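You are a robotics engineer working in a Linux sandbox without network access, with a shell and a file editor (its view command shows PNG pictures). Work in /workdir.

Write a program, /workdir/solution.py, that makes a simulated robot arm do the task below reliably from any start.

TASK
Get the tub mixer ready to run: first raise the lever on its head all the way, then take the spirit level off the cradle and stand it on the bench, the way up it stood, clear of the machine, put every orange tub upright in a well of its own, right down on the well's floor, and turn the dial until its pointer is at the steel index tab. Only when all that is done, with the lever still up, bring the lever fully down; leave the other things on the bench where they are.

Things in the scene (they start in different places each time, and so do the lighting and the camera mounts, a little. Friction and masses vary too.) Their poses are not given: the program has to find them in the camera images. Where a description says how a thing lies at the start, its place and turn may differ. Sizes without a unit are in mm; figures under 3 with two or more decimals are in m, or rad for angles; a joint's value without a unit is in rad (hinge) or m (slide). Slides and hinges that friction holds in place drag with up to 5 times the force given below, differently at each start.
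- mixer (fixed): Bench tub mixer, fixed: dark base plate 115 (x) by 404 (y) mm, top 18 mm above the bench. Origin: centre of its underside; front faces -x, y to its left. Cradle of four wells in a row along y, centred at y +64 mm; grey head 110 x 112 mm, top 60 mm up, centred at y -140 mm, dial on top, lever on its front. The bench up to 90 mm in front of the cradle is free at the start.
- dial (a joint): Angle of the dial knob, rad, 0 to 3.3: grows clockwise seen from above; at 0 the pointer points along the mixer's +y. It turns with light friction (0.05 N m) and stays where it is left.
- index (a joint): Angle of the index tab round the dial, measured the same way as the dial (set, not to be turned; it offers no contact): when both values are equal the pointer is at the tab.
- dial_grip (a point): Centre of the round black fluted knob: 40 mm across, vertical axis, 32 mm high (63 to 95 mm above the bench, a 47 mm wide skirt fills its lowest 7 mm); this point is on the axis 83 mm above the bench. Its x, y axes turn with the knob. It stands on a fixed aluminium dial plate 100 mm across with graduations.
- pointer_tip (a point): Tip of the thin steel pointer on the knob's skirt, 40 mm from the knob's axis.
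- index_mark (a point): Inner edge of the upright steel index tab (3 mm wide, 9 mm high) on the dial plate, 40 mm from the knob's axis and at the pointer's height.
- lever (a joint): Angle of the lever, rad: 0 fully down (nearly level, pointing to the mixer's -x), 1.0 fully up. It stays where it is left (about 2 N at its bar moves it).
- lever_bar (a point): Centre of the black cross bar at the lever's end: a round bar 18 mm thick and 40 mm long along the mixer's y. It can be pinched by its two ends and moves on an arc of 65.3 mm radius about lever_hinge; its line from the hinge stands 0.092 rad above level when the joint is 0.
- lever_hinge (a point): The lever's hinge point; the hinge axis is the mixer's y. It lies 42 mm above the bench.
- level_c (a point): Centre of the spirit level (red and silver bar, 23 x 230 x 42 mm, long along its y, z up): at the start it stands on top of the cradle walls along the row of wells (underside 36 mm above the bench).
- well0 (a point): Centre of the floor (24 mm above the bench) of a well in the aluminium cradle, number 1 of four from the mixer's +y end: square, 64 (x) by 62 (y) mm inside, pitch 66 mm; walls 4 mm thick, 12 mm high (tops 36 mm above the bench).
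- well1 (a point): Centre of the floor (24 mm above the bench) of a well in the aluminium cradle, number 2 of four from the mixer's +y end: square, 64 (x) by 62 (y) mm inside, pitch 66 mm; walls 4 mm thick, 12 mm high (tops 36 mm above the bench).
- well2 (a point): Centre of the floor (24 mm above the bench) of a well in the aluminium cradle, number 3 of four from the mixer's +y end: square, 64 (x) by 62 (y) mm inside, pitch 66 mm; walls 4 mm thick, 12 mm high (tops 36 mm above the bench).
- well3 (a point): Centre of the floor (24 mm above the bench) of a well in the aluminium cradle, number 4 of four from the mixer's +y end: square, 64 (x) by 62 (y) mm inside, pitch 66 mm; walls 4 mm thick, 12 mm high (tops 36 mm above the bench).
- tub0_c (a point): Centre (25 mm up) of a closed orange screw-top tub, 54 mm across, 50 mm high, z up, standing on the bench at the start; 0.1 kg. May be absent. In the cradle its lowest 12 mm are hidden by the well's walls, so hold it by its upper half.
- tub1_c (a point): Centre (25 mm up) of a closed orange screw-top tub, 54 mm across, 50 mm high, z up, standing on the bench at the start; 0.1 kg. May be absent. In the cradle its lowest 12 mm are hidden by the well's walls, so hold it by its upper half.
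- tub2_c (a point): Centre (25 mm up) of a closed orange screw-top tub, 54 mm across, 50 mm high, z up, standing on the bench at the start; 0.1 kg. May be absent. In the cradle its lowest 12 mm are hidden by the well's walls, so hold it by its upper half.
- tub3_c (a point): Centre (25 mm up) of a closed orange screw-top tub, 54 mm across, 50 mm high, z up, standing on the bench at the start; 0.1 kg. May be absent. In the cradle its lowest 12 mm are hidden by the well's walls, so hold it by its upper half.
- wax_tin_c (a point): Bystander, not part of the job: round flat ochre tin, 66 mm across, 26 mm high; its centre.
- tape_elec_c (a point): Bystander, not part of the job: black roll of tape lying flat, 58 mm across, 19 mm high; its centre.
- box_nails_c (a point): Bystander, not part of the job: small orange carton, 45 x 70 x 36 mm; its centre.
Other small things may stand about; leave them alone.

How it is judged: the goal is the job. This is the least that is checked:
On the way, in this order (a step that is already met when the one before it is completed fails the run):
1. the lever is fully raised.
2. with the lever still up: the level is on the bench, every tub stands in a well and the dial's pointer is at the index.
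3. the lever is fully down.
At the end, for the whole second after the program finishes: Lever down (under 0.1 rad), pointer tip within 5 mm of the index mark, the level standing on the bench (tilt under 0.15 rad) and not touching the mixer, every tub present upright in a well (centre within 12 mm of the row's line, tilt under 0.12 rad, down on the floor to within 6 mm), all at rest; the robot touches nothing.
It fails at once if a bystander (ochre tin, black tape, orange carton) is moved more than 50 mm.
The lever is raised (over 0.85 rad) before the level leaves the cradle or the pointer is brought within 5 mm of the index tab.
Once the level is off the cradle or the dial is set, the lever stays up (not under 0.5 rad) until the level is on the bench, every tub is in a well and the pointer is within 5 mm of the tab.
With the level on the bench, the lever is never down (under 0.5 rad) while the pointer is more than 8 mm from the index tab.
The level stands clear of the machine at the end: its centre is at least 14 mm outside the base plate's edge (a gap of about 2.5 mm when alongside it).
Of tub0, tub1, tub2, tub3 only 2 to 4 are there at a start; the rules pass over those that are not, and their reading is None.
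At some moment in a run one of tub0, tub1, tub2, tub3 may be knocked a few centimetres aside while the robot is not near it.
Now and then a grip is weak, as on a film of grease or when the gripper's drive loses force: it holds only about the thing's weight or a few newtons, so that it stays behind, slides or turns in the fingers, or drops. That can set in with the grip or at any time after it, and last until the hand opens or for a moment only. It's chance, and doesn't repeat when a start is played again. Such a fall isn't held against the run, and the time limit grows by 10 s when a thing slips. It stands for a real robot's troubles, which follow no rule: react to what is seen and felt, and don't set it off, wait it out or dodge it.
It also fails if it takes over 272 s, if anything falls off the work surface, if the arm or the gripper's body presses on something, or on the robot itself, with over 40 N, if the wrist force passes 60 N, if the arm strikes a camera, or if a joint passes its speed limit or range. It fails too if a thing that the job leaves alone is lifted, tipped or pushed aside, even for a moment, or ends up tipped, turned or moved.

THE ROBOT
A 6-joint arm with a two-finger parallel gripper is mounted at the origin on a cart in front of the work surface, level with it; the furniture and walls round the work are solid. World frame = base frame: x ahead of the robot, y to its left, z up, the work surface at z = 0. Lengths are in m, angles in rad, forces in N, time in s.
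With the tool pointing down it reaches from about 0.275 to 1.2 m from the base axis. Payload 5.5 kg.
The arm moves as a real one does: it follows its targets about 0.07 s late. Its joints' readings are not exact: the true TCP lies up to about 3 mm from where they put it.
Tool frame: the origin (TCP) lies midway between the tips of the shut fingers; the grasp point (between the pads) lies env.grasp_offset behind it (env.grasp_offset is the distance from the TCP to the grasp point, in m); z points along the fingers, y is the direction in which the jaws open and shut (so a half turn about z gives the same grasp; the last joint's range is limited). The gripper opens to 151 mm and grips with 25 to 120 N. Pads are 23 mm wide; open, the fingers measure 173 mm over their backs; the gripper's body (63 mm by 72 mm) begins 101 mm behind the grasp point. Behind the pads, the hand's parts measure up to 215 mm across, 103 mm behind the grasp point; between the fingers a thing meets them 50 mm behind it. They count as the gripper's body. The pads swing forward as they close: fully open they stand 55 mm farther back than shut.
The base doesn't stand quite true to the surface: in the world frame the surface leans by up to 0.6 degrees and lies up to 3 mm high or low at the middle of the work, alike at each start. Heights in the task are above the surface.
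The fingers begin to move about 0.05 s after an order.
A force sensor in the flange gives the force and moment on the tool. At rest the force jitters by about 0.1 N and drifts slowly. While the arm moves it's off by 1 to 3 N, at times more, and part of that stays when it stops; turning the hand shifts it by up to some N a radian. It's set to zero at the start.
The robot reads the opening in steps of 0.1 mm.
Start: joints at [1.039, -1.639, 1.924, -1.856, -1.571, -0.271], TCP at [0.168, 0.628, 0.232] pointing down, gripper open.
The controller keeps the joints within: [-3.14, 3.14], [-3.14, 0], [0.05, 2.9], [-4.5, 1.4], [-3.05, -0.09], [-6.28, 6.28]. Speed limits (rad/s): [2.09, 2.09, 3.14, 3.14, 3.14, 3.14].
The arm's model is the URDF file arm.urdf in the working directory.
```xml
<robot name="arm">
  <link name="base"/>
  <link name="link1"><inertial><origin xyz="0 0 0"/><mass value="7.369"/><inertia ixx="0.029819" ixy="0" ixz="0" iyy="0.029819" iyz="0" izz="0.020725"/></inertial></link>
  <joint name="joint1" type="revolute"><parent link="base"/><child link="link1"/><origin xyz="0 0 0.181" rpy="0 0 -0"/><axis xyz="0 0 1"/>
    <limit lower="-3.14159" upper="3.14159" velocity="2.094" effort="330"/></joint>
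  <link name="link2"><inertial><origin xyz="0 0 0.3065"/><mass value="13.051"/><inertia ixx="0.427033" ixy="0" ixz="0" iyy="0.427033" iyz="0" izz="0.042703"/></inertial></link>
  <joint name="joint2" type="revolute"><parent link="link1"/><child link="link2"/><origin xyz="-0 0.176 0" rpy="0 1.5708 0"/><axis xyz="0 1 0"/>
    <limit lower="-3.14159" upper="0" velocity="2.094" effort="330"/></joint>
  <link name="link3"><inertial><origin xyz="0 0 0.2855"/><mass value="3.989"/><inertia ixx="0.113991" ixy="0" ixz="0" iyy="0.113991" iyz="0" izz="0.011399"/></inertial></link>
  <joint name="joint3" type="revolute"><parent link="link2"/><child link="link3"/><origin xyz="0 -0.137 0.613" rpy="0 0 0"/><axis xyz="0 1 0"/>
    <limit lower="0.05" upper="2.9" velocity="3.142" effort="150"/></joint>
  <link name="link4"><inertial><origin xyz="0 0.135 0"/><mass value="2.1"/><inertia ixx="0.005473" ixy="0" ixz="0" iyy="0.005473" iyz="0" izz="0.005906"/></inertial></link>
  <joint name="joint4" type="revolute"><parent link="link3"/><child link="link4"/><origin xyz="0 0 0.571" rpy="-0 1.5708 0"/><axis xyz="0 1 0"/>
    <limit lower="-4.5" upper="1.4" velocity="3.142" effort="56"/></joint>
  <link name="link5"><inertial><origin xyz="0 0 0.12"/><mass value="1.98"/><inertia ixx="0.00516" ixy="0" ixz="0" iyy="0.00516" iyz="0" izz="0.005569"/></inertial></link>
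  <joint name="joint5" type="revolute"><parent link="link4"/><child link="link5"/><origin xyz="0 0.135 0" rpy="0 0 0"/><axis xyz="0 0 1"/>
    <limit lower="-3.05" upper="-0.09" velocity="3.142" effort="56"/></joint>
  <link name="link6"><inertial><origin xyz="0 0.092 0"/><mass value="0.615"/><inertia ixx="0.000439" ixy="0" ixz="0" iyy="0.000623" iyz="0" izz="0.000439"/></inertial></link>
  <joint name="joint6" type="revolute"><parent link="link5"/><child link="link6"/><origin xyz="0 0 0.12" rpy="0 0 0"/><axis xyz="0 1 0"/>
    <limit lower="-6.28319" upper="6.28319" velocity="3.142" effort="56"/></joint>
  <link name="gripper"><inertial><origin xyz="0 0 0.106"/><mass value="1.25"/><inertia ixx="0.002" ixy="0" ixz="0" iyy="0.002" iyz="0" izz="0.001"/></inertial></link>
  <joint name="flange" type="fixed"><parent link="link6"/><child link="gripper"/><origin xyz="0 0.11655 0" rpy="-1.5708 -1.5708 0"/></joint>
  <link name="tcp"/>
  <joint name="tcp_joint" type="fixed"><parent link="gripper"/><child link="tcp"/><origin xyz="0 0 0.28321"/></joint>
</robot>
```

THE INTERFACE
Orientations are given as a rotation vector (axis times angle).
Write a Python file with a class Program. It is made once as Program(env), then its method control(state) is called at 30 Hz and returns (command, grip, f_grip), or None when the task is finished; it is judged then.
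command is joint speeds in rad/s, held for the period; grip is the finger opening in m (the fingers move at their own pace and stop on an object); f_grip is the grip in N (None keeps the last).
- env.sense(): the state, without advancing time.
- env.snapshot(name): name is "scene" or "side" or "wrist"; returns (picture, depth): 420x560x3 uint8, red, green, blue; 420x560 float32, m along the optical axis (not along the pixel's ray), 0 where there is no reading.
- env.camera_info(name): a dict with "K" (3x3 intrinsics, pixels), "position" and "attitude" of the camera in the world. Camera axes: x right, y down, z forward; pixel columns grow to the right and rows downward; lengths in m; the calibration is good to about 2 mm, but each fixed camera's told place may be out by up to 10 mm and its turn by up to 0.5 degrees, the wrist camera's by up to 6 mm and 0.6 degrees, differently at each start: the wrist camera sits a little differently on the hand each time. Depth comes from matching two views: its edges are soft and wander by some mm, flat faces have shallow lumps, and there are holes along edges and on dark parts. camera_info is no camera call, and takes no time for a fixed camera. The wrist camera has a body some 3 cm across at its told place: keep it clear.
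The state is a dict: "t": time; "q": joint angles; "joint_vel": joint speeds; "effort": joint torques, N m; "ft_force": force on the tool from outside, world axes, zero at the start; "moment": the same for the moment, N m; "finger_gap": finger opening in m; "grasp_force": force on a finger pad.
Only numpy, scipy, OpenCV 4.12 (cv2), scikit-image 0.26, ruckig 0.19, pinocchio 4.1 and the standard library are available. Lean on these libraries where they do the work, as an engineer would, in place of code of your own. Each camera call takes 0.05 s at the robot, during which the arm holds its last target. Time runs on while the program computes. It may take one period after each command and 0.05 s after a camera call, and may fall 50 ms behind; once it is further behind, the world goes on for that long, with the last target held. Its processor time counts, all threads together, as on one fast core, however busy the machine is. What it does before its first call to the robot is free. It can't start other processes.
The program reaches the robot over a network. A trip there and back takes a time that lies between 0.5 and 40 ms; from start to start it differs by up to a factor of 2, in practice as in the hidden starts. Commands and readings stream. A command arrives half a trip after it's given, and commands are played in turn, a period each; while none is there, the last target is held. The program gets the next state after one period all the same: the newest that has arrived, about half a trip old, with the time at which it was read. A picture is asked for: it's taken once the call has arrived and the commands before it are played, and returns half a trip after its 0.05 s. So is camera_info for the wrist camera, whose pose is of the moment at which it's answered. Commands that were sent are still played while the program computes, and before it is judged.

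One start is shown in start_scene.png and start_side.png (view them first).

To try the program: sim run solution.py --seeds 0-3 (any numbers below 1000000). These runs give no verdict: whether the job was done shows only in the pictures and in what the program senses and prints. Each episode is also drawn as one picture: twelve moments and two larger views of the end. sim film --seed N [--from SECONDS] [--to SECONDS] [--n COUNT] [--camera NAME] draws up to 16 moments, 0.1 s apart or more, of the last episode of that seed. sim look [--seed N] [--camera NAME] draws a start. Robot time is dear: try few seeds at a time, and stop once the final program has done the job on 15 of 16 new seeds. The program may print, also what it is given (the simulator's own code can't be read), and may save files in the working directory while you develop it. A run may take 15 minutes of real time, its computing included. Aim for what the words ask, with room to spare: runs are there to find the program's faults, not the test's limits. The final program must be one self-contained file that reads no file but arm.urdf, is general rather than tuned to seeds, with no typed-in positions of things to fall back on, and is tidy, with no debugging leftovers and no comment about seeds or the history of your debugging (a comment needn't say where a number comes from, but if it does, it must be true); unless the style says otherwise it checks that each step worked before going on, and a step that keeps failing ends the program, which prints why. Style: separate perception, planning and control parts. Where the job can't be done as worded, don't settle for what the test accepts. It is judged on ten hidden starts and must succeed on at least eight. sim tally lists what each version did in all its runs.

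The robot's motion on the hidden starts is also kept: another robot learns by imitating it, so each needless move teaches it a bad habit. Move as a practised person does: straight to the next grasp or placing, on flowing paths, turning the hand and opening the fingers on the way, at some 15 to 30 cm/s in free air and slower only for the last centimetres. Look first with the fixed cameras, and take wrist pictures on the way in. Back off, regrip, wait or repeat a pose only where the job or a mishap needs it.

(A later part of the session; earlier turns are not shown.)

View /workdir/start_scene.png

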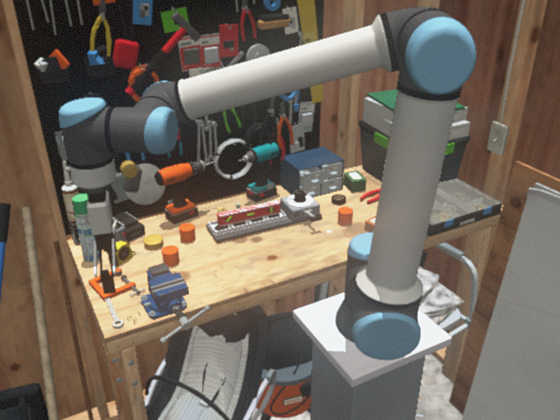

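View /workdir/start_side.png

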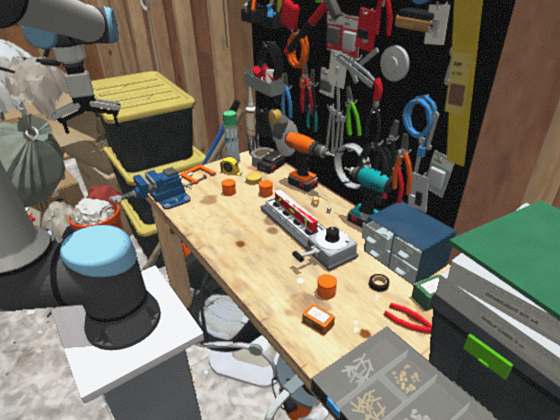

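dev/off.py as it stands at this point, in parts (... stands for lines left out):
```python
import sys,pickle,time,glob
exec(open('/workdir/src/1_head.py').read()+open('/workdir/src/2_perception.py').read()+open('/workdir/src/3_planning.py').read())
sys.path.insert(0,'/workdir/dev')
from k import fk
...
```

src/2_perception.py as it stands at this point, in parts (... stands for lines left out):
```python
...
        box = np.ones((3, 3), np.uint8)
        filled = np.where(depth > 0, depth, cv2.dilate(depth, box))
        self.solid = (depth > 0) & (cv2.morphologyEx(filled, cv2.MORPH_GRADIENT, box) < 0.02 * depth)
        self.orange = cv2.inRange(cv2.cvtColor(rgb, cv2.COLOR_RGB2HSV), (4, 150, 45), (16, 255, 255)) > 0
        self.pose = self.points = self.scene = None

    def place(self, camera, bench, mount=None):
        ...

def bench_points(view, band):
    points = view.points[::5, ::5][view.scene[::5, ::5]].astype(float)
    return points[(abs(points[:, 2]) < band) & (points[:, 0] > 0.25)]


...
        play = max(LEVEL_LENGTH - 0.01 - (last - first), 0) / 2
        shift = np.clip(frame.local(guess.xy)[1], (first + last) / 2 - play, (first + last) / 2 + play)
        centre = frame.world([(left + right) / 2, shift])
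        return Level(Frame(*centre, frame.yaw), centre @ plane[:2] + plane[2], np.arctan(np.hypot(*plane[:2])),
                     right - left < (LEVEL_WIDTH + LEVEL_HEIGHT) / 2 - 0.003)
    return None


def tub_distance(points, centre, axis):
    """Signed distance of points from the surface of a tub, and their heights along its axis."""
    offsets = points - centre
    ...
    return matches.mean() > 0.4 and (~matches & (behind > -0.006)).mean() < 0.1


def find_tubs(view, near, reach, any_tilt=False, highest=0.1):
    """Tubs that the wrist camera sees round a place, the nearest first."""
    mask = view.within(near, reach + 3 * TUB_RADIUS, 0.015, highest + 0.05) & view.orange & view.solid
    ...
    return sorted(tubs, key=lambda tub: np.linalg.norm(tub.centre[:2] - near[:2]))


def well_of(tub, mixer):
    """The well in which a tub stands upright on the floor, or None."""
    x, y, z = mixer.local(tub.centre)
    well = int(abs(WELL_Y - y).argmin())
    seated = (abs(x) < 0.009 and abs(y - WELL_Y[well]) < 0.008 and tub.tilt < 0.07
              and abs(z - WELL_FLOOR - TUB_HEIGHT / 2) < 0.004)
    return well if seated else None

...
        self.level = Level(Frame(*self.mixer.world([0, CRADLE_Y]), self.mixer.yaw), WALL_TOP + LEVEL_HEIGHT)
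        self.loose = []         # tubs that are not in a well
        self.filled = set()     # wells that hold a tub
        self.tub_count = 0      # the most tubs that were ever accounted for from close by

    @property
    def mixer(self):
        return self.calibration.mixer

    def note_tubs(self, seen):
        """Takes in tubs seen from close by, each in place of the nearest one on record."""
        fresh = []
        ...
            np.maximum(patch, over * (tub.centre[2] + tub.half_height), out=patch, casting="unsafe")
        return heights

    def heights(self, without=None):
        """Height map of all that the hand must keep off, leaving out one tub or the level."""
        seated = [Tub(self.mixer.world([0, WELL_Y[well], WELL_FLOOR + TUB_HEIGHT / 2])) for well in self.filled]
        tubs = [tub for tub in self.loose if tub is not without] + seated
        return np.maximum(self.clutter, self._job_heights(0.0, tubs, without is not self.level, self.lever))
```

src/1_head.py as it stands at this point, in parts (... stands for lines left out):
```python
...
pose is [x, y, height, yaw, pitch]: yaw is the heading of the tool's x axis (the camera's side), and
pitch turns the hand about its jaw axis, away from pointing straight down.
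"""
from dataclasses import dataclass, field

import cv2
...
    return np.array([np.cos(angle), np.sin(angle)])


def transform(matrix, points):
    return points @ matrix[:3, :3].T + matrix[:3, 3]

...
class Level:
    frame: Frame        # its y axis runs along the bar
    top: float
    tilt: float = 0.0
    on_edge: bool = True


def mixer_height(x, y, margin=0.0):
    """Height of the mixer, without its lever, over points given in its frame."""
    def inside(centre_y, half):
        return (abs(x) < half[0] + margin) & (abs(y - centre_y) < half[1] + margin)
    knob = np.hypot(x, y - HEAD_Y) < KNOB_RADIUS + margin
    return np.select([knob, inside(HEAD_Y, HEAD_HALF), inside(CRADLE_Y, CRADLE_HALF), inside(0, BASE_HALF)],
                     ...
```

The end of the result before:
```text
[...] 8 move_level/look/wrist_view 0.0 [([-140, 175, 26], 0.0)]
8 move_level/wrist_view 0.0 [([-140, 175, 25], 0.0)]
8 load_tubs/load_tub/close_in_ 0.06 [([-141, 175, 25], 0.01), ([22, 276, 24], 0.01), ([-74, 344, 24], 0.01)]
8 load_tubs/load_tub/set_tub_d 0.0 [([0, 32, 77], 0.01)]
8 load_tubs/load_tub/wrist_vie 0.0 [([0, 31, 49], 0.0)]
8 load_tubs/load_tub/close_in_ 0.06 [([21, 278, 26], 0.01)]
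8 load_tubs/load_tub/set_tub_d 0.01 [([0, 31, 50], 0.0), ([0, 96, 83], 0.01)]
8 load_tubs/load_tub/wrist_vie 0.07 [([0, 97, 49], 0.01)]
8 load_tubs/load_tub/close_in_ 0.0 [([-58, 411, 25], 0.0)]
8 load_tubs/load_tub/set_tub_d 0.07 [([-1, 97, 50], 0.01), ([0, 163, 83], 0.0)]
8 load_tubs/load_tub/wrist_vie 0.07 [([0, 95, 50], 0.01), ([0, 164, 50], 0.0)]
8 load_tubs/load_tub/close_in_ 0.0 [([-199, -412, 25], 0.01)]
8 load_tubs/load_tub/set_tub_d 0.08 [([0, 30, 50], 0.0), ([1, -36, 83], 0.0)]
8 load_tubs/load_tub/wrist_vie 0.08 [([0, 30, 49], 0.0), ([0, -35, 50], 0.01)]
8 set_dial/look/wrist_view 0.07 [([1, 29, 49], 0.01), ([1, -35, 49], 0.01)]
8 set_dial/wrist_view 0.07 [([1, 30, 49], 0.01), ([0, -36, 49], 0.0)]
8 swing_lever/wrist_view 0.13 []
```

```bash
cd /workdir; cat > dev/t11.py <<'E'
from off import *
d=load(5);p=[p for p in d['pics'] if 'close_in' in p['ph']][1]
v,m=wview(d,p);o=p['rgb'].copy();o[~v.orange]//=3
cv2.imwrite('pics/b.png',np.hstack([p['rgb'],o])[...,::-1])
mask=v.within(m.xy,0.7,0.015,0.15)&v.orange&v.solid
for g in clusters(v.points[::2,::2][mask[::2,::2]].astype(float),0.003,80):
    t=fit_end_face(g);print(len(g),g.mean(0),np.ptp(g,axis=0),t,t and tub_shows(v,t))
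E
python dev/t11.py; python dev/lg.py 4 | head -24
```

View /workdir/pics/b.png

View /workdir/pics/a.png

```text
717 [0.7872 0.2773 0.0504] [0.0653 0.0935 0.0154] None None
504 [0.576  0.4149 0.0505] [0.0467 0.0503 0.0056] Tub(centre=array([0.5765, 0.4118, 0.0256]), axis=array([-0.0028,  0.0083,  1.    ]), rough=False) False
263 [0.4663 0.5466 0.0163] [0.0212 0.0444 0.0032] None None
134 [0.5584 0.5555 0.0164] [0.0148 0.0262 0.0034] None None
0.00 inspect_mixer/hover/travel/follow [495.8  70.6 190. ] -0.24 zmax 232 F [1.1 5.6 0.2] 70.0
3.32 inspect_mixer/hover/look/hold [495.8  70.6 190. ] -0.24 zmax 190 F [1.9 4.2 0.7] 70.0
3.35 swing_lever/travel/follow [443.8  -5.6  32.9] -0.2 zmax 190 F [2.7 6.3 1.7] 70.0
4.50 swing_lever/grip [443.8  -5.6  32.9] -0.2 zmax 33 F [ 0.2 14.   6.6] 39.0
4.83 swing_lever/follow [481.2 -12.5  86.2] -0.2 zmax 88 F [-16.5  13.7   6.6] 38.9
6.33 swing_lever/release [481.2 -12.5  86.2] -0.2 zmax 86 F [-16.7  11.5   3.7] 61.3
6.57 move_level/hover/travel/follow [610.2 165.2 125. ] 1.33 zmax 139 F [ 1.4  4.9 -2.4] 48.0
8.52 move_level/hover/look/hold [610.2 165.2 125. ] 1.33 zmax 125 F [ 0.2  0.6 -0.3] 48.0
8.55 move_level/travel/follow [611.6 166.4  53.4] 1.34 zmax 124 F [0.7 0.7 2.2] 48.0
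9.34 move_level/grip [611.6 166.4  53.4] 1.34 zmax 53 F [ 4.  -0.6  2.1] 21.9
9.64 move_level/follow [611.6 166.4  65.4] 1.34 zmax 65 F [ 1.1 -0.7 -4. ] 21.9
9.97 move_level/look/hold [611.6 166.4  65.4] 1.34 zmax 65 F [ 0.8 -0.1 -1.6] 21.9
10.01 move_level/touch_down/follow [424.2 191.3  16.7] 1.36 zmax 89 F [-2.9 -1.  12.9] 21.9
11.76 move_level/release [424.2 191.3  16.7] 1.36 zmax 17 F [-1.9 -0.  12.9] 38.9
11.96 load_tub/close_in_on_tub/hover/travel/follow [519.  283.6 110.3] 0.97 zmax 110 F [0.7 2.7 0.9] 76.0
13.08 load_tub/close_in_on_tub/hover/look/hold [519.  283.6 110.3] 0.97 zmax 110 F [0.1 2.  0.3] 76.0
13.12 load_tub/travel/follow [518.4 284.1  20.2] 0.97 zmax 110 F [-0.5  2.6 -1. ] 76.0
13.97 load_tub/grip [518.4 284.1  20.2] 0.97 zmax 20 F [0.6 1.5 2.9] 52.5
14.27 load_tub/set_tub_down/follow [615.4 200.4  78.5] 1.37 zmax 78 F [-2.8  2.7 -0.9] 52.5
15.37 load_tub/set_tub_down/look/hold [615.4 200.4  78.5] 1.37 zmax 78 F [ 0.9 -0.4 -0.2] 52.5
15.40 load_tub/set_tub_down/touch_down/follow [615.8 201.1  44.7] 1.37 zmax 78 F [-2.1 -0.4  9.5] 52.5
16.23 load_tub/release [615.8 201.1  44.7] 1.37 zmax 45 F [-1.6  0.4 11.3] 64.2
16.39 load_tub/close_in_on_tub/hover/travel/follow [531.6 390.2 109.9] 1.37 zmax 116 F [ 2.1 -1.7  1.4] 76.0
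17.81 load_tub/close_in_on_tub/hover/look/hold [531.6 390.2 109.9] 1.37 zmax 110 F [0.8 0.4 0.5] 76.0
```

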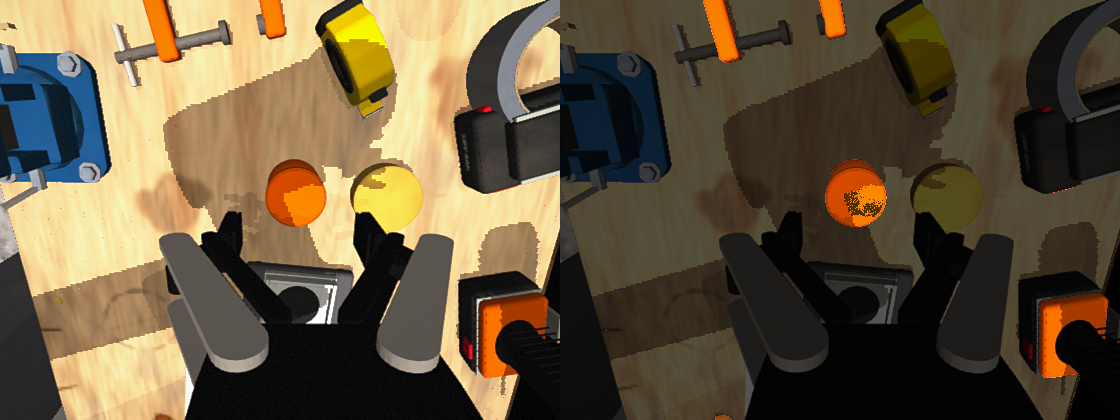

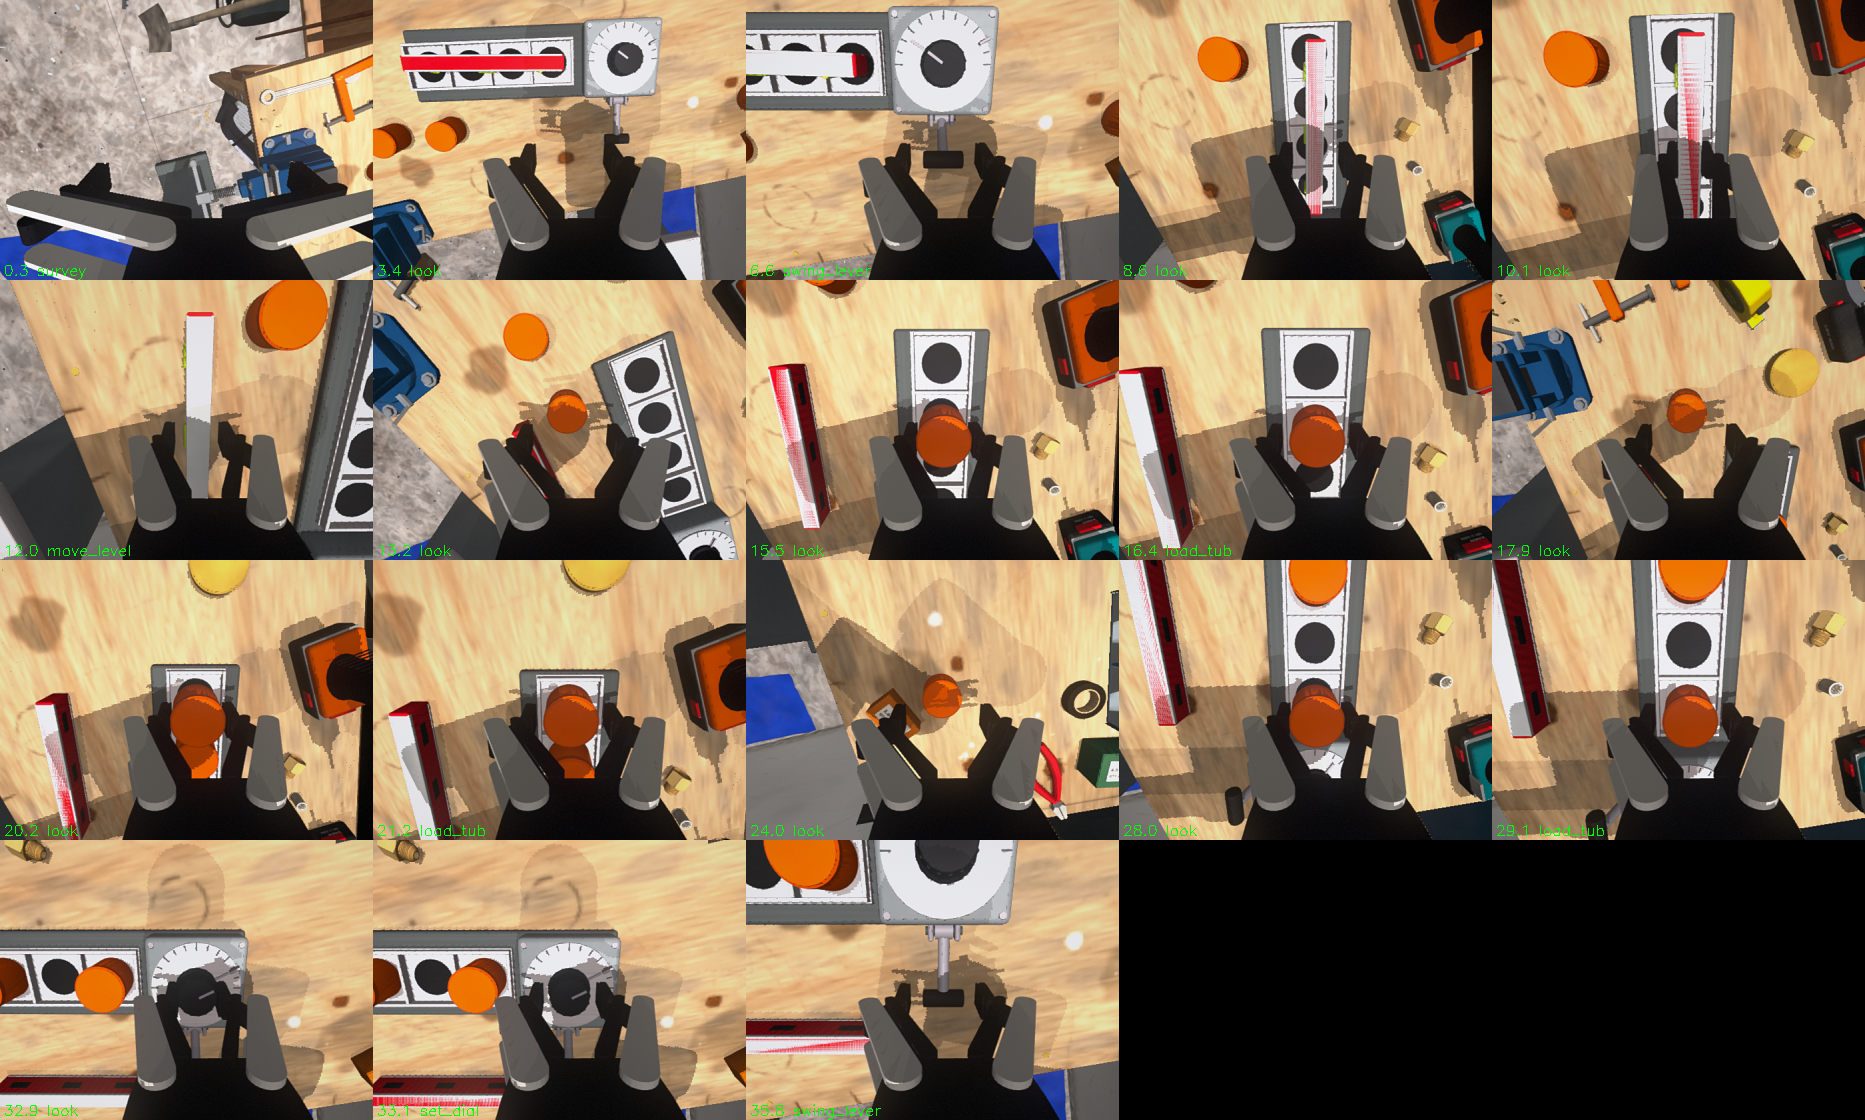

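```bash
cd /workdir/dev; python - <<'E'
from ed import *
sub('2_perception.py','''        self.orange = cv2.inRange(cv2.cvtColor(rgb, cv2.COLOR_RGB2HSV), (4, 150, 45), (16, 255, 255)) > 0
''','''        hsv = cv2.cvtColor(rgb, cv2.COLOR_RGB2HSV)
        overexposed = cv2.inRange(hsv, (4, 185, 245), (21, 255, 255))       # orange then turns toward yellow
        self.orange = (cv2.inRange(hsv, (4, 150, 35), (16, 255, 255)) | overexposed) > 0
''',
'''    seated = (abs(x) < 0.009 and abs(y - WELL_Y[well]) < 0.008 and tub.tilt < 0.07
''','''    seated = (abs(x) < 0.012 and abs(y - WELL_Y[well]) < 0.014 and tub.tilt < 0.07
''',
'''        self.tub_count = 0      # the most tubs that were ever accounted for from close by
''','''        self.tub_count = 0      # the most tubs that were ever accounted for from close by
        self.ruled_out = []     # what looked like a tub from afar but was none
''',
'''    def heights(self, without=None):''','''    def on_bench(self, points):
        """Whether points lie over the bench, well inside its edges."""
        surface = cv2.morphologyEx(self.bare.astype(np.uint8), cv2.MORPH_CLOSE, np.ones((31, 31), np.uint8))
        return cv2.erode(surface, np.ones((17, 17), np.uint8))[Grid.cells(points)] > 0

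    def heights(self, without=None):''')
between('2_perception.py','def find_tubs','def well_of','''def orange_lumps(view, near, reach, highest=0.1):
    """Groups of orange points round a place that have the size of a tub."""
    mask = view.within(near, reach + 3 * TUB_RADIUS, 0.015, highest + 0.05) & view.orange & view.solid
    return [group for group in clusters(view.points[::2, ::2][mask[::2, ::2]].astype(float), 0.003, 80)
            if np.ptp(group, axis=0).max() < 0.085 and group[:, 2].max() > TUB_HEIGHT - 0.006
            and np.linalg.norm(group[:, :2].mean(0) - near[:2]) < reach]


def find_tubs(view, near, reach, any_tilt=False, highest=0.1):
    """Tubs that the wrist camera sees round a place, the nearest first."""
    tubs = []
    for group in orange_lumps(view, near, reach, highest):
        tub = fit_end_face(group)
        if any_tilt and (tub is None or not tub_shows(view, tub)):
            tub = fit_cylinder(group, view.pose[:3, 3])
        if tub is not None and tub.half_height - 0.005 < tub.centre[2] < highest and tub_shows(view, tub):
            tubs.append(tub)
    return sorted(tubs, key=lambda tub: np.linalg.norm(tub.centre[:2] - near[:2]))


''')
between('3_planning.py','def tub_outline','class Clearance','''def tub_outline(held):
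    """Points on both ends of a tub that is given in the tool frame."""
    disc = slab((-TUB_RADIUS, TUB_RADIUS), (-TUB_RADIUS, TUB_RADIUS), TUB_HEIGHT / 2, 0.009)
    disc = disc[np.hypot(disc[:, 0], disc[:, 1]) < TUB_RADIUS + 0.002]
    return held.centre + np.r_[disc, -disc] @ Rotation.align_vectors([-held.axis], [UP])[0].as_matrix().T


''')
between('3_planning.py','def level_spot','def choose_well','''def level_spot(scene, yaw_near):
    """Hand pose that stands the level on free bench beside the cradle, in front of it if there is room."""
    clearance = Clearance(scene.heights(without=scene.level), LEVEL_GAP, level_outline(LEVEL_HEIGHT - 0.025))
    shifts = np.array([(x, y) for x in np.r_[-0.095:-0.28:-0.007, 0.095:0.15:0.01] for y in (0, -0.025, 0.025)])
    poses = np.array([level_grasp(Level(Frame(*scene.mixer.world([x, CRADLE_Y + y]), scene.mixer.yaw), LEVEL_HEIGHT),
                                  yaw_near) for x, y in shifts])
    room = np.where(scene.on_bench(poses), clearance.room(raised(poses, 0.006)), -1)
    effort = 0.08 * (abs(shifts[:, 0]) + abs(shifts[:, 1]) / 2) + 0.008 * (shifts[:, 0] > 0)
    best = np.argmax(np.minimum(room, 0.015) - effort - (room < 0.005))
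    if room[best] < 0:
        raise Failure("no free bench for the level")
    return poses[best]


def within_reach(poses):
    """Whether the wrist stays well away from the arm's base."""
    wrists = np.array([pose[:3] - 0.4 * hand_rotation(*pose[3:])[:, 2] for pose in poses])
    return np.hypot(wrists[:, 0], wrists[:, 1]) > 0.3


@dataclass
class Grasp:
    pose: np.ndarray
    gap: float
    room: float


def tub_grasp(scene, tub, yaw_now, yaw_next):
    """How to take a tub by its upper half, with room for the fingers and little turning of the hand.

    The hand leans with a tilted tub. One that lies is taken across its axis, from the lid's side as far as
    there is room, or else by its two ends.
    """
    lean = np.arctan2(tub.axis[1], tub.axis[0])
    if tub.tilt < 0.6:
        yaws = np.r_[yaw_now, yaw_next + np.arange(-2.0, 2.01, 0.1)]
        pitches = -np.arctan(np.tan(tub.tilt) * np.cos(yaws - lean)) * (tub.tilt > 0.07)
        prices = 0.02 * abs(np.sin(yaws - lean)) * np.sin(tub.tilt) * (tub.tilt > 0.07)
    else:
        options = [(lean + side, -np.cos(side) * pitch, 0.015 * (0.65 - pitch))
                   for side in (0, np.pi) for pitch in (0.65, 0.45, 0.25, 0)]
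        options += [(lean + side, 0, 0.03) for side in (-np.pi / 2, np.pi / 2) if tub.tilt > 1.2]
        yaws, pitches, prices = np.array(options).T
        yaws = nearest_yaw(yaws, yaw_next)
    depth = pad_retreat(2 * TUB_RADIUS) + (0.008 if tub.tilt > 1.0 else 0)
    poses = np.array([np.r_[tub.centre + depth * hand_rotation(*turn)[:, 2], turn] for turn in zip(yaws, pitches)])
    prices = prices + 0.004 * abs(yaws - yaw_now) + 0.002 * abs(yaws - yaw_next)
    heights, grasps = scene.heights(without=tub), []
    for gap, price in ((TUB_GAP, 0.0), (TUB_GAP - 0.01, 0.006)):
        room = np.where(within_reach(poses), Clearance(heights, gap).room(poses), -1)
        worth = np.minimum(room, 0.015) - prices - price - (room < 0)
        grasps.append((worth.max(), Grasp(poses[worth.argmax()], gap, room[worth.argmax()])))
        if grasps[-1][1].room >= 0.015 and prices[worth.argmax()] < 0.006:
            break
    return max(grasps, key=lambda pair: pair[0])[1]


def choose_tub(scene, pose, yaw):
    """The nearest tub that the fingers have room for, and its grasp; one that lies on the mixer goes first."""
    def effort(tub):
        return np.linalg.norm(tub.centre[:2] - pose[:2]) - (tub.centre[2] > TUB_HEIGHT - 0.01)

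    choices = []
    for tub in sorted(scene.loose, key=effort):
        choices.append((tub, tub_grasp(scene, tub, nearest_yaw(pose[3], yaw), yaw)))
        if choices[-1][1].room >= 0.005:
            break
    return max(choices, key=lambda choice: choice[1].room)


''')
between('3_planning.py','def placing_pose',None,'''def placing_pose(held, floor, yaw):
    """Hand pose that stands a tub, given in the tool frame, on a point; the hand pitches to undo the tub's tilt."""
    pitch = np.arctan2(held.axis[0], -held.axis[2])
    pitch = 0.0 if abs(pitch) < 0.05 or abs(held.axis[1]) > 0.8 else np.clip(pitch, -0.95, 0.95)
    rotation = hand_rotation(yaw, pitch)
    height = Tub(held.centre, rotation @ held.axis).half_height
    return np.r_[floor + height * UP - rotation @ held.centre, yaw, pitch]


def fits_well(held):
    """Whether a held tub can go into a well with the hand leaning only a little."""
    return held.axis[2] < -np.cos(0.5) and abs(held.axis[1]) < 0.1


def bench_spot(scene, tub, held, pose):
    """A point of free bench near the hand, and a yaw, at which the held tub can be stood."""
    clearance = Clearance(scene.heights(without=tub), TUB_GAP, tub_outline(held))
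    shifts = slab((-0.3, 0.3), (-0.3, 0.3), 0, 0.03)
    floors = shifts + np.r_[pose[:2], 0]
    floors = floors[scene.on_bench(floors)]
    options = sorted(((floor, pose[3] + turn) for floor in floors for turn in np.arange(-3, 5) * np.pi / 4),
                     key=lambda o: np.linalg.norm(o[0][:2] - pose[:2]) + 0.05 * abs(o[1] - pose[3]))
    for first in range(0, len(options), 100):
        batch = options[first:first + 100]
        poses = raised(np.array([placing_pose(held, *option) for option in batch]), 0.006)
        good = within_reach(poses) & (clearance.floor(poses, 0.025) < poses[:, 2]) & (abs(poses[:, 3]) < 4.2)
        if good.any():
            return batch[good.argmax()]
    raise Failure("no free bench to stand a fallen tub on")


''')
between('4_control.py','    def brake','    def grip','''    @property
    def grip_is_weak(self):
        return self.state["grasp_force"] < 0.4 * self.grip_force

    def _brake(self):
        velocity = self.velocity
        for share in (0.8, 0.6, 0.4, 0.2):
            yield self.step(self.pose + share * velocity * DT)

    def _give(self, zero, axes):
        """A step with the force along the given axes, so that a held part of the mixer is not strained."""
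        force = axes @ (self.force - zero)
        return np.r_[(force - np.clip(force, -self.GIVE_FORCE, self.GIVE_FORCE)) @ axes * self.GIVE_RATE * DT, 0, 0]

    def _back_off(self, force):
        """Takes the load off after a bump."""
        pose = self.measured
        for _ in range(4):
            pose[:3] += 0.001 * force / np.linalg.norm(force)
            yield self.step(pose)
        yield from self.hold(4)

    def follow(self, poses, touch=None, halt=None, holding=None, give=None, zero=None):
        """Runs through timed poses, and returns True if it was stopped on the way.

        `touch()` stops it at once and `halt()` smoothly. `holding` is the width of what the fingers hold.
        `give()` names the axes along which the hand yields to force, counted from `zero`.
        """
        zero = self.force if zero is None else zero
        offset = np.zeros(5)
        for pose in poses:
            if touch is not None and touch():
                yield self.step(self.measured)
                return True
            if np.linalg.norm(self.force - zero) > (self.BUMP_FORCE if give is None else self.STRAIN_FORCE):
                yield from self._back_off(self.force - zero)
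                raise Mishap("the hand met something")
            if holding is not None and self.state["finger_gap"] < holding - 0.009:
                yield from self._brake()
                raise Mishap("the grip was lost")
            if halt is not None and halt():
                yield from self._brake()
                return True
            if give is None:
                zero = zero + 0.04 * (self.force - zero)        # the sensor's zero wanders as the hand turns
            else:
                offset += self._give(zero, give())
            yield self.step(pose + offset)
        return False

    def straight(self, goal, speed=FREE_SPEED, **watch):
        return (yield from self.follow(schedule(np.array([self.pose, goal]), speed), **watch))

    def touch_down(self, path, holding):
        """Lowers what is held along a path until it is borne; the path ends where that is due."""
        due = path[-1]
        recent = deque([self.force[2]], 8)

        def borne():
            recent.append(self.force[2])
            return recent[-1] - min(recent) > (3.0 if self.pose[2] < due[2] + 0.003 else 7.0)

        slow = [(0.035, NEAR_SPEED), (0.02, NEAR_SPEED / 2), (0.0065, CREEP_SPEED)]
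        yield from self.follow(schedule(np.r_[path, [raised(due, -0.004)]], slow=slow), borne, holding=holding)

''')
sub('1_head.py','from dataclasses','from collections import deque\nfrom dataclasses')
E
cat > ../src/5_job.py <<'E'
# =============================================================================================== job

class Program:
    TRIES = 5

    def __init__(self, env):
        self.env = env
        self.arm = Arm(env.sense())
        self.calibration = self.scene = self.wrist_K = None
        self.steps = self.job()

    def control(self, state):
        self.arm.state = state
        try:
            return next(self.steps), self.arm.gap, self.arm.grip_force
        except StopIteration:
            print("The mixer is ready.")
        except Failure as failure:
            print(f"Stopped: {failure}.")
        return None

    def job(self):
        self.survey()
        yield from self.persist("measure the mixer", self.inspect_mixer)
        yield from self.persist("raise the lever", lambda: self.swing_lever(LEVER_TRAVEL))
        yield from self.persist("stand the level on the bench", self.move_level)
        yield from self.load_tubs()
        yield from self.persist("set the dial", self.set_dial)
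        yield from self.persist("account for the level and every tub", self.check_work)
        yield from self.persist("lower the lever", lambda: self.swing_lever(0.0))
        yield from self.persist("withdraw", lambda: self.arm.straight(raised(self.arm.pose, 0.06)))

    def persist(self, aim, step):
        """Runs a step, again after a mishap, and gives up when it keeps failing."""
        for _ in range(self.TRIES):
            try:
                return (yield from step())
            except Mishap as mishap:
                print(f"Trying to {aim}: {mishap}.")
        raise Failure(f"could not {aim} in {self.TRIES} tries")

    @property
    def side_yaw(self):
        """The hand's yaw with its jaws across the cradle."""
        return self.scene.mixer.yaw + np.pi / 2

    # ------------------------------------------------------------------------------------- looking

    def fixed_views(self):
        return [fixed_view(*self.env.snapshot(name), self.env.camera_info(name)) for name in ("side", "scene")]

    def wrist_view(self):
        rgb, depth = self.env.snapshot("wrist")
        view = View(rgb, depth, self.wrist_K, self.arm.forward(self.arm.q), self.env.sense()["finger_gap"])
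        return self.calibration.place(view)

    def look(self):
        """A wrist picture at the end of a move, once the arm has caught up with its target."""
        yield from self.arm.hold(1)
        return self.wrist_view()

    def survey(self):
        """Rough places of everything from the fixed cameras, before the arm moves."""
        views = self.fixed_views()
        info = self.env.camera_info("wrist")
        self.wrist_K = info["K"]
        told_mount = np.linalg.inv(self.arm.forward(self.arm.q)) @ rigid(info["position"], info["attitude"])
        self.calibration = Calibration(told_mount, spot_mixer(views))
        self.calibration.add_bench(self.wrist_view())
        self.scene = Scene(self.calibration)
        self.scene.loose = spot_loose_tubs(views)
        hand = self.arm.pose
        for view in views[::-1]:
            robot = view.within(hand, 0.16, hand[2] - 0.02, 2.0) | view.within(hand, 0.35, hand[2] + 0.15, 2.0)
            self.scene.note_clutter(view, robot | (view.points[..., 0] < NEAR_LIMIT))

    def calibrate(self, view, rough=False):
        """Refines the calibration with a view of the mixer; False if the mixer does not show in it."""
        self.calibration.add_bench(view)
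        if rough:
            self.calibration.solve()
            self.calibration.place(view)
        fit = fit_mixer(view, self.scene.mixer, rough)
        if fit is not None:
            self.calibration.add_mixer(view, *fit)
        self.calibration.solve()
        self.calibration.place(view)
        self.arm.bench = self.calibration.bench
        return fit is not None

    def note_surroundings(self, view):
        self.scene.note_tubs(find_tubs(view, self.arm.pose, 0.5))
        self.scene.note_clutter(view)

    # -------------------------------------------------------------------------------------- moving

    def travel(self, goal, gap):
        """Takes the empty hand to a pose, setting the fingers once it is clear of what it let go."""
        arm = self.arm
        clearance = Clearance(self.scene.heights(), gap)
        floors = clearance.floor([arm.pose, goal])
        slow = [(0.015, NEAR_SPEED)] if floors[1] > goal[2] else []
        poses = schedule(plan_route(clearance, arm.pose, goal), slow=slow)
        clear = np.argmax(poses[:, 2] >= min(floors[0], poses[:, 2].max()))
        yield from arm.follow(poses[:clear])
        arm.gap = gap
        yield from arm.follow(poses[clear:])

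    def hover(self, xy, height, yaw, gap):
        """Goes to a height over a place, or a little higher if things stand in the way, and takes a picture."""
        pose = np.r_[xy[:2], height, yaw, 0]
        pose[2] = max(height, Clearance(self.scene.heights(), gap).floor(pose)[0] + HEADROOM + 0.001)
        if pose[2] > height + 0.12:
            raise Mishap("there is no room for the hand to look from")
        yield from self.travel(pose, gap)
        return (yield from self.look())

    def look_at_mixer(self, x, y, height, gap):
        mixer = self.scene.mixer
        return (yield from self.hover(mixer.world([x, y]), height, mixer.yaw, gap))

    # ----------------------------------------------------------------------------------- the lever

    def inspect_mixer(self):
        """On the way to the lever: measures the mixer and what is on it."""
        scene = self.scene
        view = yield from self.look_at_mixer(-0.09, -0.06, 0.19, CALIBRATION_GAP)
        self.calibration.add_links(view)
        if not self.calibrate(view, rough=True):
            raise Mishap("the mixer does not show where the fixed cameras put it")
        mixer = scene.mixer
        self.note_level(view, Frame(*mixer.world([0, CRADLE_Y]), mixer.yaw))
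        self.note_surroundings(view)
        readers = read_lever, read_index, read_pointer
        readings = [read(view, mixer) for read in readers]
        if None in readings:
            view = yield from self.look_at_mixer(-0.09, HEAD_Y, 0.15, CALIBRATION_GAP)
            readings = [read(view, mixer) if old is None else old for read, old in zip(readers, readings)]
        if None in readings:
            raise Mishap("the lever or the dial could not be read")
        scene.lever, scene.index, scene.pointer = readings

    def swing_lever(self, goal):
        """Pinches the bar by its ends and moves it along its arc until the stop is felt."""
        arm, scene, mixer = self.arm, self.scene, self.scene.mixer
        yield from self.travel(lever_grasp(mixer, scene.lever, self.env.grasp_offset), BAR_GAP)
        arc = lever_arc(mixer, scene.lever, goal, self.env.grasp_offset)
        hinge = mixer.world([HINGE_X, HEAD_Y, HINGE_Z]) + arc[0, :3] - mixer.world(bar_centre(scene.lever))
        across, onward = np.r_[heading(self.side_yaw), 0], unit((arc[-1] - arc[-4])[:3])
        zero, drags = arm.force, []

        def off_arc():
            return np.array([across, unit(arm.pose[:3] - hinge)])

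        def at_stop():
            drags.append((zero - arm.force) @ onward)
            return (arc[-1] - arm.pose)[:3] @ onward < 0.008 and drags[-1] > max(drags[-12:-3], default=np.inf) + 3.0

        try:
            yield from arm.grip(BAR_LENGTH, give=off_arc)
            poses = schedule(arc + arm.pose - arc[0], NEAR_SPEED, slow=[(0.008, CREEP_SPEED)])
            yield from arm.follow(poses, at_stop, holding=BAR_LENGTH, give=off_arc, zero=zero)
        except Mishap as mishap:
            print(f"At the lever: {mishap}.")
        yield from arm.release(BAR_GAP)
        lever = read_lever(self.wrist_view(), mixer)
        if lever is None:
            scene.lever = LEVER_TRAVEL
            lever = read_lever((yield from self.look_at_mixer(-0.11, HEAD_Y, 0.15, BAR_GAP)), mixer)
        if lever is None:
            raise Failure("the lever's bar is out of sight")
        scene.lever = lever
        if abs(lever - goal) > 0.055:
            raise Mishap(f"the lever stands at {lever:.2f} rad")

    # ----------------------------------------------------------------------------------- the level

    def note_level(self, view, guess):
        level = find_level(view, self.scene.mixer, guess)
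        if level is None:
            raise Mishap("the level is out of sight")
        self.scene.level = level

    def move_level(self):
        arm, scene = self.arm, self.scene
        over = level_grasp(scene.level, self.side_yaw)
        view = yield from self.hover(over, 0.125, over[3], LEVEL_GAP)
        self.calibrate(view)
        self.note_level(view, scene.level.frame)
        self.note_surroundings(view)
        if level_is_placed(scene.level, scene.mixer):
            return
        if not scene.level.on_edge:
            raise Failure("the level lies on its side, where the fingers cannot stand it up")
        yield from self.travel(level_grasp(scene.level, self.side_yaw), LEVEL_GAP)
        drop = yield from self.persist("lift the level", self.lift_level)
        spot = level_spot(scene, arm.pose[3])
        spot[2] = drop
        clearance = Clearance(scene.heights(without=scene.level), LEVEL_WIDTH, level_outline(drop - 0.004))
        try:
            yield from arm.touch_down(plan_route(clearance, arm.pose, spot), LEVEL_WIDTH)
        except Mishap as mishap:
            print(f"Carrying the level: {mishap}.")
        yield from arm.release(LEVEL_GAP)
        scene.level.frame = Frame(*arm.pose[:2], arm.pose[3] - np.pi / 2)
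        self.note_level(self.wrist_view(), scene.level.frame)
        if not level_is_placed(scene.level, scene.mixer):
            raise Mishap("the level does not stand clear on the bench")

    def lift_level(self):
        """Lifts the level a little and sees that it came along. Returns how far it hangs below the TCP."""
        arm, scene, lift = self.arm, self.scene, 0.012
        resting = scene.level
        grasp = level_grasp(resting, self.side_yaw)
        if abs(arm.pose - grasp).max() > 0.001:
            yield from arm.straight(grasp, NEAR_SPEED)
        yield from arm.grip(LEVEL_WIDTH)
        yield from arm.straight(raised(grasp, lift))
        view = yield from self.look()
        scene.note_tubs(find_tubs(view, arm.pose, 0.3))
        lifted = find_level(view, scene.mixer, resting.frame) or resting
        gain = lifted.bottom - resting.bottom
        if gain > lift - 0.005 and not arm.grip_is_weak:
            return arm.pose[2] - lifted.bottom
        if gain > 0.002:
            yield from arm.touch_down(np.array([arm.pose, raised(arm.pose, -gain)]), LEVEL_WIDTH)
        yield from arm.release(LEVEL_GAP)
        raise Mishap("it slipped in the fingers")

    # ------------------------------------------------------------------------------------ the tubs

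    def load_tubs(self):
        for _ in range(3 * len(WELL_Y)):
            if not self.scene.loose:
                return
            yield from self.persist("put a tub in a well", self.load_tub)
        raise Failure("the tubs do not stay in their wells")

    def recount_tubs(self):
        """Adds to the record the tubs that the fixed cameras see outside the wells."""
        scene, views = self.scene, self.fixed_views()
        for tub in spot_loose_tubs(views, scene.mixer):
            if all(tub.distance(known) > 0.045 for known in scene.loose + scene.ruled_out):
                scene.loose.append(tub)
        return views

    def close_in_on_tub(self):
        """Looks down on the next tub and returns it as it now stands, or None if it is in a well after all."""
        scene = self.scene
        wanted, grasp = choose_tub(scene, self.arm.pose, self.side_yaw)
        view = yield from self.hover(wanted.centre, wanted.centre[2] + 0.085, grasp.pose[3], grasp.gap)
        wells = len(scene.filled)
        scene.loose.remove(wanted)

        def unknown(tubs):
            return next((tub for tub in tubs if well_of(tub, scene.mixer) is None
                         and all(tub.distance(known) > 0.04 for known in scene.loose)
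                         and tub.distance(wanted) < 0.13), None)

        seen = find_tubs(view, wanted.centre, 0.4)
        tub = unknown(seen) or unknown(find_tubs(view, wanted.centre, 0.13, any_tilt=True))
        scene.note_tubs([other for other in seen if other is not tub])
        if tub is not None:
            scene.loose.append(tub)
            scene.tub_count = max(scene.tub_count, len(scene.filled) + 1)
            scene.note_clutter(view)
            return tub
        if len(scene.filled) > wells:
            return None
        lumps = [Tub(np.r_[lump[:, :2].mean(0), lump[:, 2].max() - TUB_HEIGHT / 2], rough=True)
                 for lump in orange_lumps(view, wanted.centre, 0.13)]
        glimpse = unknown(lump for lump in lumps if all(lump.distance(other) > 0.04 for other in seen + scene.seated))
        if glimpse is not None:
            scene.loose.append(glimpse)
            raise Mishap("the tub shows only in part")
        self.recount_tubs()
        scene.ruled_out.append(wanted)
        raise Mishap("the tub is not where it was")

    def load_tub(self):
        arm, scene = self.arm, self.scene
        tub = (yield from self.close_in_on_tub()) if scene.loose else None
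        if tub is None:
            return
        grasp = tub_grasp(scene, tub, arm.pose[3], self.side_yaw)
        if grasp.room < 0:
            raise Mishap("the fingers have no room round the tub")
        yield from self.travel(grasp.pose, grasp.gap)
        yield from arm.grip(2 * TUB_RADIUS - 0.002)
        try:
            yield from self.carry_tub(tub, self.in_hand(tub), choose_well(scene, tub))
        except Mishap:
            yield from self.let_go(tub)
            raise
        yield from self.let_go(tub)
        scene.note_tubs(find_tubs(self.wrist_view(), tub.centre, 0.03))
        if any(tub.distance(loose) < 0.03 for loose in scene.loose):
            raise Mishap("the tub is not in a well yet")

    def let_go(self, tub):
        """Opens the fingers; the tub is taken to be under them until it is seen again."""
        arm, scene = self.arm, self.scene
        under = np.r_[arm.pose[:2], 0]
        under[2] = TUB_HEIGHT / 2 + mixer_height(*scene.mixer.local(under)[:2])
        tub.centre, tub.axis, tub.rough = under, UP, True
        scene.ruled_out.clear()
        yield from arm.release(TUB_GAP)

    def in_hand(self, tub):
        """A tub's pose in the tool frame."""
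        pose = self.arm.pose
        rotation = hand_rotation(*pose[3:])
        return Tub((tub.centre - pose[:3]) @ rotation, tub.axis @ rotation)

    def look_in_hand(self, held):
        """How the held tub now sits in the fingers, as far as that shows."""
        view, tcp = (yield from self.look()), self.arm.pose[:3]
        for tub in find_tubs(view, tcp, 0.035, any_tilt=True, highest=tcp[2] + 0.04):
            now = self.in_hand(tub)
            if np.linalg.norm(now.centre) < 0.04:
                return Tub(now.centre, now.axis * np.sign(now.axis @ held.axis))
        return held

    def carry_tub(self, tub, held, well):
        """Takes the held tub to a well. It is stood on the bench if it is badly held or the grip is felt to fail."""
        arm, scene = self.arm, self.scene
        if fits_well(held):
            floor = scene.mixer.world([0, WELL_Y[well], WELL_FLOOR])
            clearance = Clearance(scene.heights(without=tub), 2 * TUB_RADIUS, tub_outline(held))
            over = raised(placing_pose(held, floor, self.side_yaw), WALL_TOP - WELL_FLOOR + 0.022)

            def failing_over_bench():
                if not arm.grip_is_weak:
                    return False
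                ahead = arm.pose + 2 * DT * arm.velocity
                return clearance.floor(ahead)[0] < TUB_HEIGHT / 2 + 0.002 and scene.on_bench(ahead)

            poses = schedule(plan_route(clearance, arm.pose, over))
            halted = yield from arm.follow(poses, halt=failing_over_bench, holding=TUB_HEIGHT)
            held = yield from self.look_in_hand(held)
            if halted:
                down = placing_pose(held, np.r_[arm.pose[:2], 0], arm.pose[3])
                yield from arm.touch_down(np.array([arm.pose, down]), TUB_HEIGHT)
                raise Mishap("the grip weakened")
            if fits_well(held):
                return (yield from self.seat_tub(held, floor))
        floor, yaw = bench_spot(scene, tub, held, arm.pose)
        clearance = Clearance(scene.heights(without=tub), 2 * TUB_RADIUS, tub_outline(held))
        over = raised(placing_pose(held, floor, yaw), 0.025)
        yield from arm.follow(schedule(plan_route(clearance, arm.pose, over)), holding=TUB_HEIGHT)
        held = yield from self.look_in_hand(held)
        yield from arm.touch_down(np.array([arm.pose, placing_pose(held, floor, yaw)]), TUB_HEIGHT)

    def seat_tub(self, held, floor):
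        """Lowers the held tub from above its well until it stands on the floor."""
        arm = self.arm
        for _ in range(self.TRIES):
            seat = placing_pose(held, floor, self.side_yaw)
            above_walls = raised(seat, WALL_TOP - WELL_FLOOR + 0.008)
            if abs(arm.pose - above_walls)[:2].max() > 0.006 or arm.pose[2] < above_walls[2] + 0.004:
                above_walls[2] = max(above_walls[2], arm.pose[2])
            yield from arm.touch_down(np.r_[arch(arm.pose, above_walls, 0, 0.003), [seat]], TUB_HEIGHT)
            if arm.pose[2] < seat[2] + 0.005:
                return
            held = yield from self.look_in_hand(held)
            if arm.pose[2] < placing_pose(held, floor, self.side_yaw)[2] + 0.005:
                return
            yield from arm.straight(raised(arm.pose, 0.015), holding=TUB_HEIGHT)
        raise Failure("a tub does not go down into its well")

    # ------------------------------------------------------------------------------------ the dial

    def set_dial(self):
        """Turns the knob by what the pointer is off, so that the hand ends up turned for the lever."""
        arm, scene, mixer = self.arm, self.scene, self.scene.mixer
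        grasp = knob_grasp(mixer, mixer.yaw + scene.index - scene.pointer)
        if np.linalg.norm((grasp - arm.pose)[:3]) < 0.004:
            yield from arm.straight(grasp)
        else:
            yield from self.travel(grasp, KNOB_GAP)
        zero = arm.force
        try:
            yield from arm.grip(2 * KNOB_RADIUS, give=all_ways)
            for _ in range(3):
                turn = scene.index - scene.pointer
                yield from arm.straight(arm.pose - [0, 0, 0, turn, 0], 0.22, holding=2 * KNOB_RADIUS, give=all_ways, zero=zero)
                pointer = read_pointer((yield from self.look()), mixer)
                if pointer is None or not 0.04 < abs(pointer - scene.index) < min(0.5, abs(turn) / 2):
                    break
                scene.pointer = pointer
        except Mishap as mishap:
            print(f"At the dial: {mishap}.")
        yield from arm.release(KNOB_GAP)
        view = self.wrist_view()
        scene.level = find_level(view, mixer, scene.level.frame) or scene.level
        pointer = read_pointer(view, mixer)
        if pointer is None:
            pointer = read_pointer((yield from self.look_at_mixer(-0.05, HEAD_Y, 0.15, KNOB_GAP)), mixer)
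        if pointer is None:
            raise Failure("the pointer is out of sight")
        scene.pointer = pointer
        if abs(pointer - scene.index) > 0.055:
            raise Mishap(f"the pointer is {abs(pointer - scene.index):.2f} rad off the tab")

    def check_work(self):
        """Before the lever may come down: puts right a level or a tub that has left its place."""
        scene = self.scene
        if not level_is_placed(scene.level, scene.mixer):
            yield from self.move_level()
        scene.filled -= wells_seen_empty(self.recount_tubs(), scene.mixer, scene.filled)
        if not scene.loose and len(scene.filled) < scene.tub_count:
            view = yield from self.look_at_mixer(-0.06, 0.02, 0.22, TUB_GAP)
            scene.note_tubs(find_tubs(view, scene.mixer.xy, 0.5, any_tilt=True))
        yield from self.load_tubs()
        if len(scene.filled) < scene.tub_count:
            raise Mishap("a tub is missing")
E
python - <<'E'
from ed import *
sub('1_head.py','''    on_edge: bool = True
''','''    on_edge: bool = True

    @property
    def bottom(self):
        """Height of its lowest point."""
        return self.top - LEVEL_HEIGHT - LEVEL_LENGTH / 2 * np.sin(max(abs(self.slope) - 0.01, 0))
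''','''    tilt: float = 0.0
''','''    slope: float = 0.0  # along the bar
    roll: float = 0.0   # about the bar
''',
'''def transform(''','''def unit(vector):
    return vector / np.linalg.norm(vector)


def transform(''',
'''UP = np''','''NEAR_LIMIT = 0.25                   # the arm works at larger x than this
UP = np''')
sub('2_perception.py','''        return Level(Frame(*centre, frame.yaw), centre @ plane[:2] + plane[2], np.arctan(np.hypot(*plane[:2])),
''','''        roll, slope = np.arctan(Frame(0, 0, frame.yaw).local(plane[:2]))
        return Level(Frame(*centre, frame.yaw), centre @ plane[:2] + plane[2], slope, roll,
''',
'''def tub_distance''','''def level_is_placed(level, mixer):
    """Whether the level stands on its edge on the bench, clear of the mixer."""
    line = mixer.local(level.frame.world([[0, y] for y in np.linspace(-0.5, 0.5, 12) * LEVEL_LENGTH]))
    return (level.on_edge and abs(level.slope) < 0.06 and abs(level.roll) < 0.12 and abs(level.top - LEVEL_HEIGHT) < 0.005
            and not mixer_height(*line.T, LEVEL_WIDTH / 2 + 0.008).any())


def tub_distance''',
'''        seated = [Tub(self.mixer.world([0, WELL_Y[well], WELL_FLOOR + TUB_HEIGHT / 2])) for well in self.filled]
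''','',"is not without] + seated","is not without] + self.seated",
'''    def note_tubs''','''    @property
    def seated(self):
        return [Tub(self.mixer.world([0, WELL_Y[well], WELL_FLOOR + TUB_HEIGHT / 2])) for well in self.filled]

    def note_tubs''',"(points[:, 0] > 0.25)","(points[:, 0] > NEAR_LIMIT)","[..., 0] < 0.25)","[..., 0] < NEAR_LIMIT)")
between('3_planning.py','def lever_grasp','def knob_grasp','''def lever_grasp(mixer, angle, grasp_offset):
    return np.r_[mixer.world(bar_centre(angle)) - (grasp_offset - pad_retreat(BAR_LENGTH)) * UP, mixer.yaw, 0]


def lever_arc(mixer, start, goal, grasp_offset):
    """Hand poses along the lever's arc, running on past the goal so that the stop is reached."""
    angles = np.linspace(start, goal + 0.1 * np.sign(goal - start), 40)
    return np.array([lever_grasp(mixer, angle, grasp_offset) for angle in angles])


''')
E
cd ..; cat > dev/tip.py <<'E'

_P2=Program
class Program(_P2):
    done=0
    def carry_tub(s,tub,held,well):
        if s.done==0 and tub.tilt<0.1:
            s.done=1
            fake=Tub(held.centre,np.array([np.sin(.95),0,-np.cos(.95)]))
            floor,yaw=bench_spot(s.scene,tub,fake,s.arm.pose+[-0.05,0.03,0,0,0])
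            p=placing_pose(fake,floor,yaw);p[2]+=0.014
            cl=Clearance(s.scene.heights(without=tub),0.054,tub_outline(held))
            yield from s.arm.follow(schedule(plan_route(cl,s.arm.pose,p)))
            print('TIPPED lid towards',hand_rotation(*p[3:])@held.axis)
            yield from s.arm.release(0.09)
            yield from s.arm.hold(20)
            raise Mishap('test tip')
        if tub.tilt>0.1: print('tub',tub,s.arm.pose)
        yield from super().carry_tub(tub,held,well)
E
dev/go.sh 1 dev/tip.py;  dev/go.sh 3 dev/tip.py; python dev/lg.py 3
```

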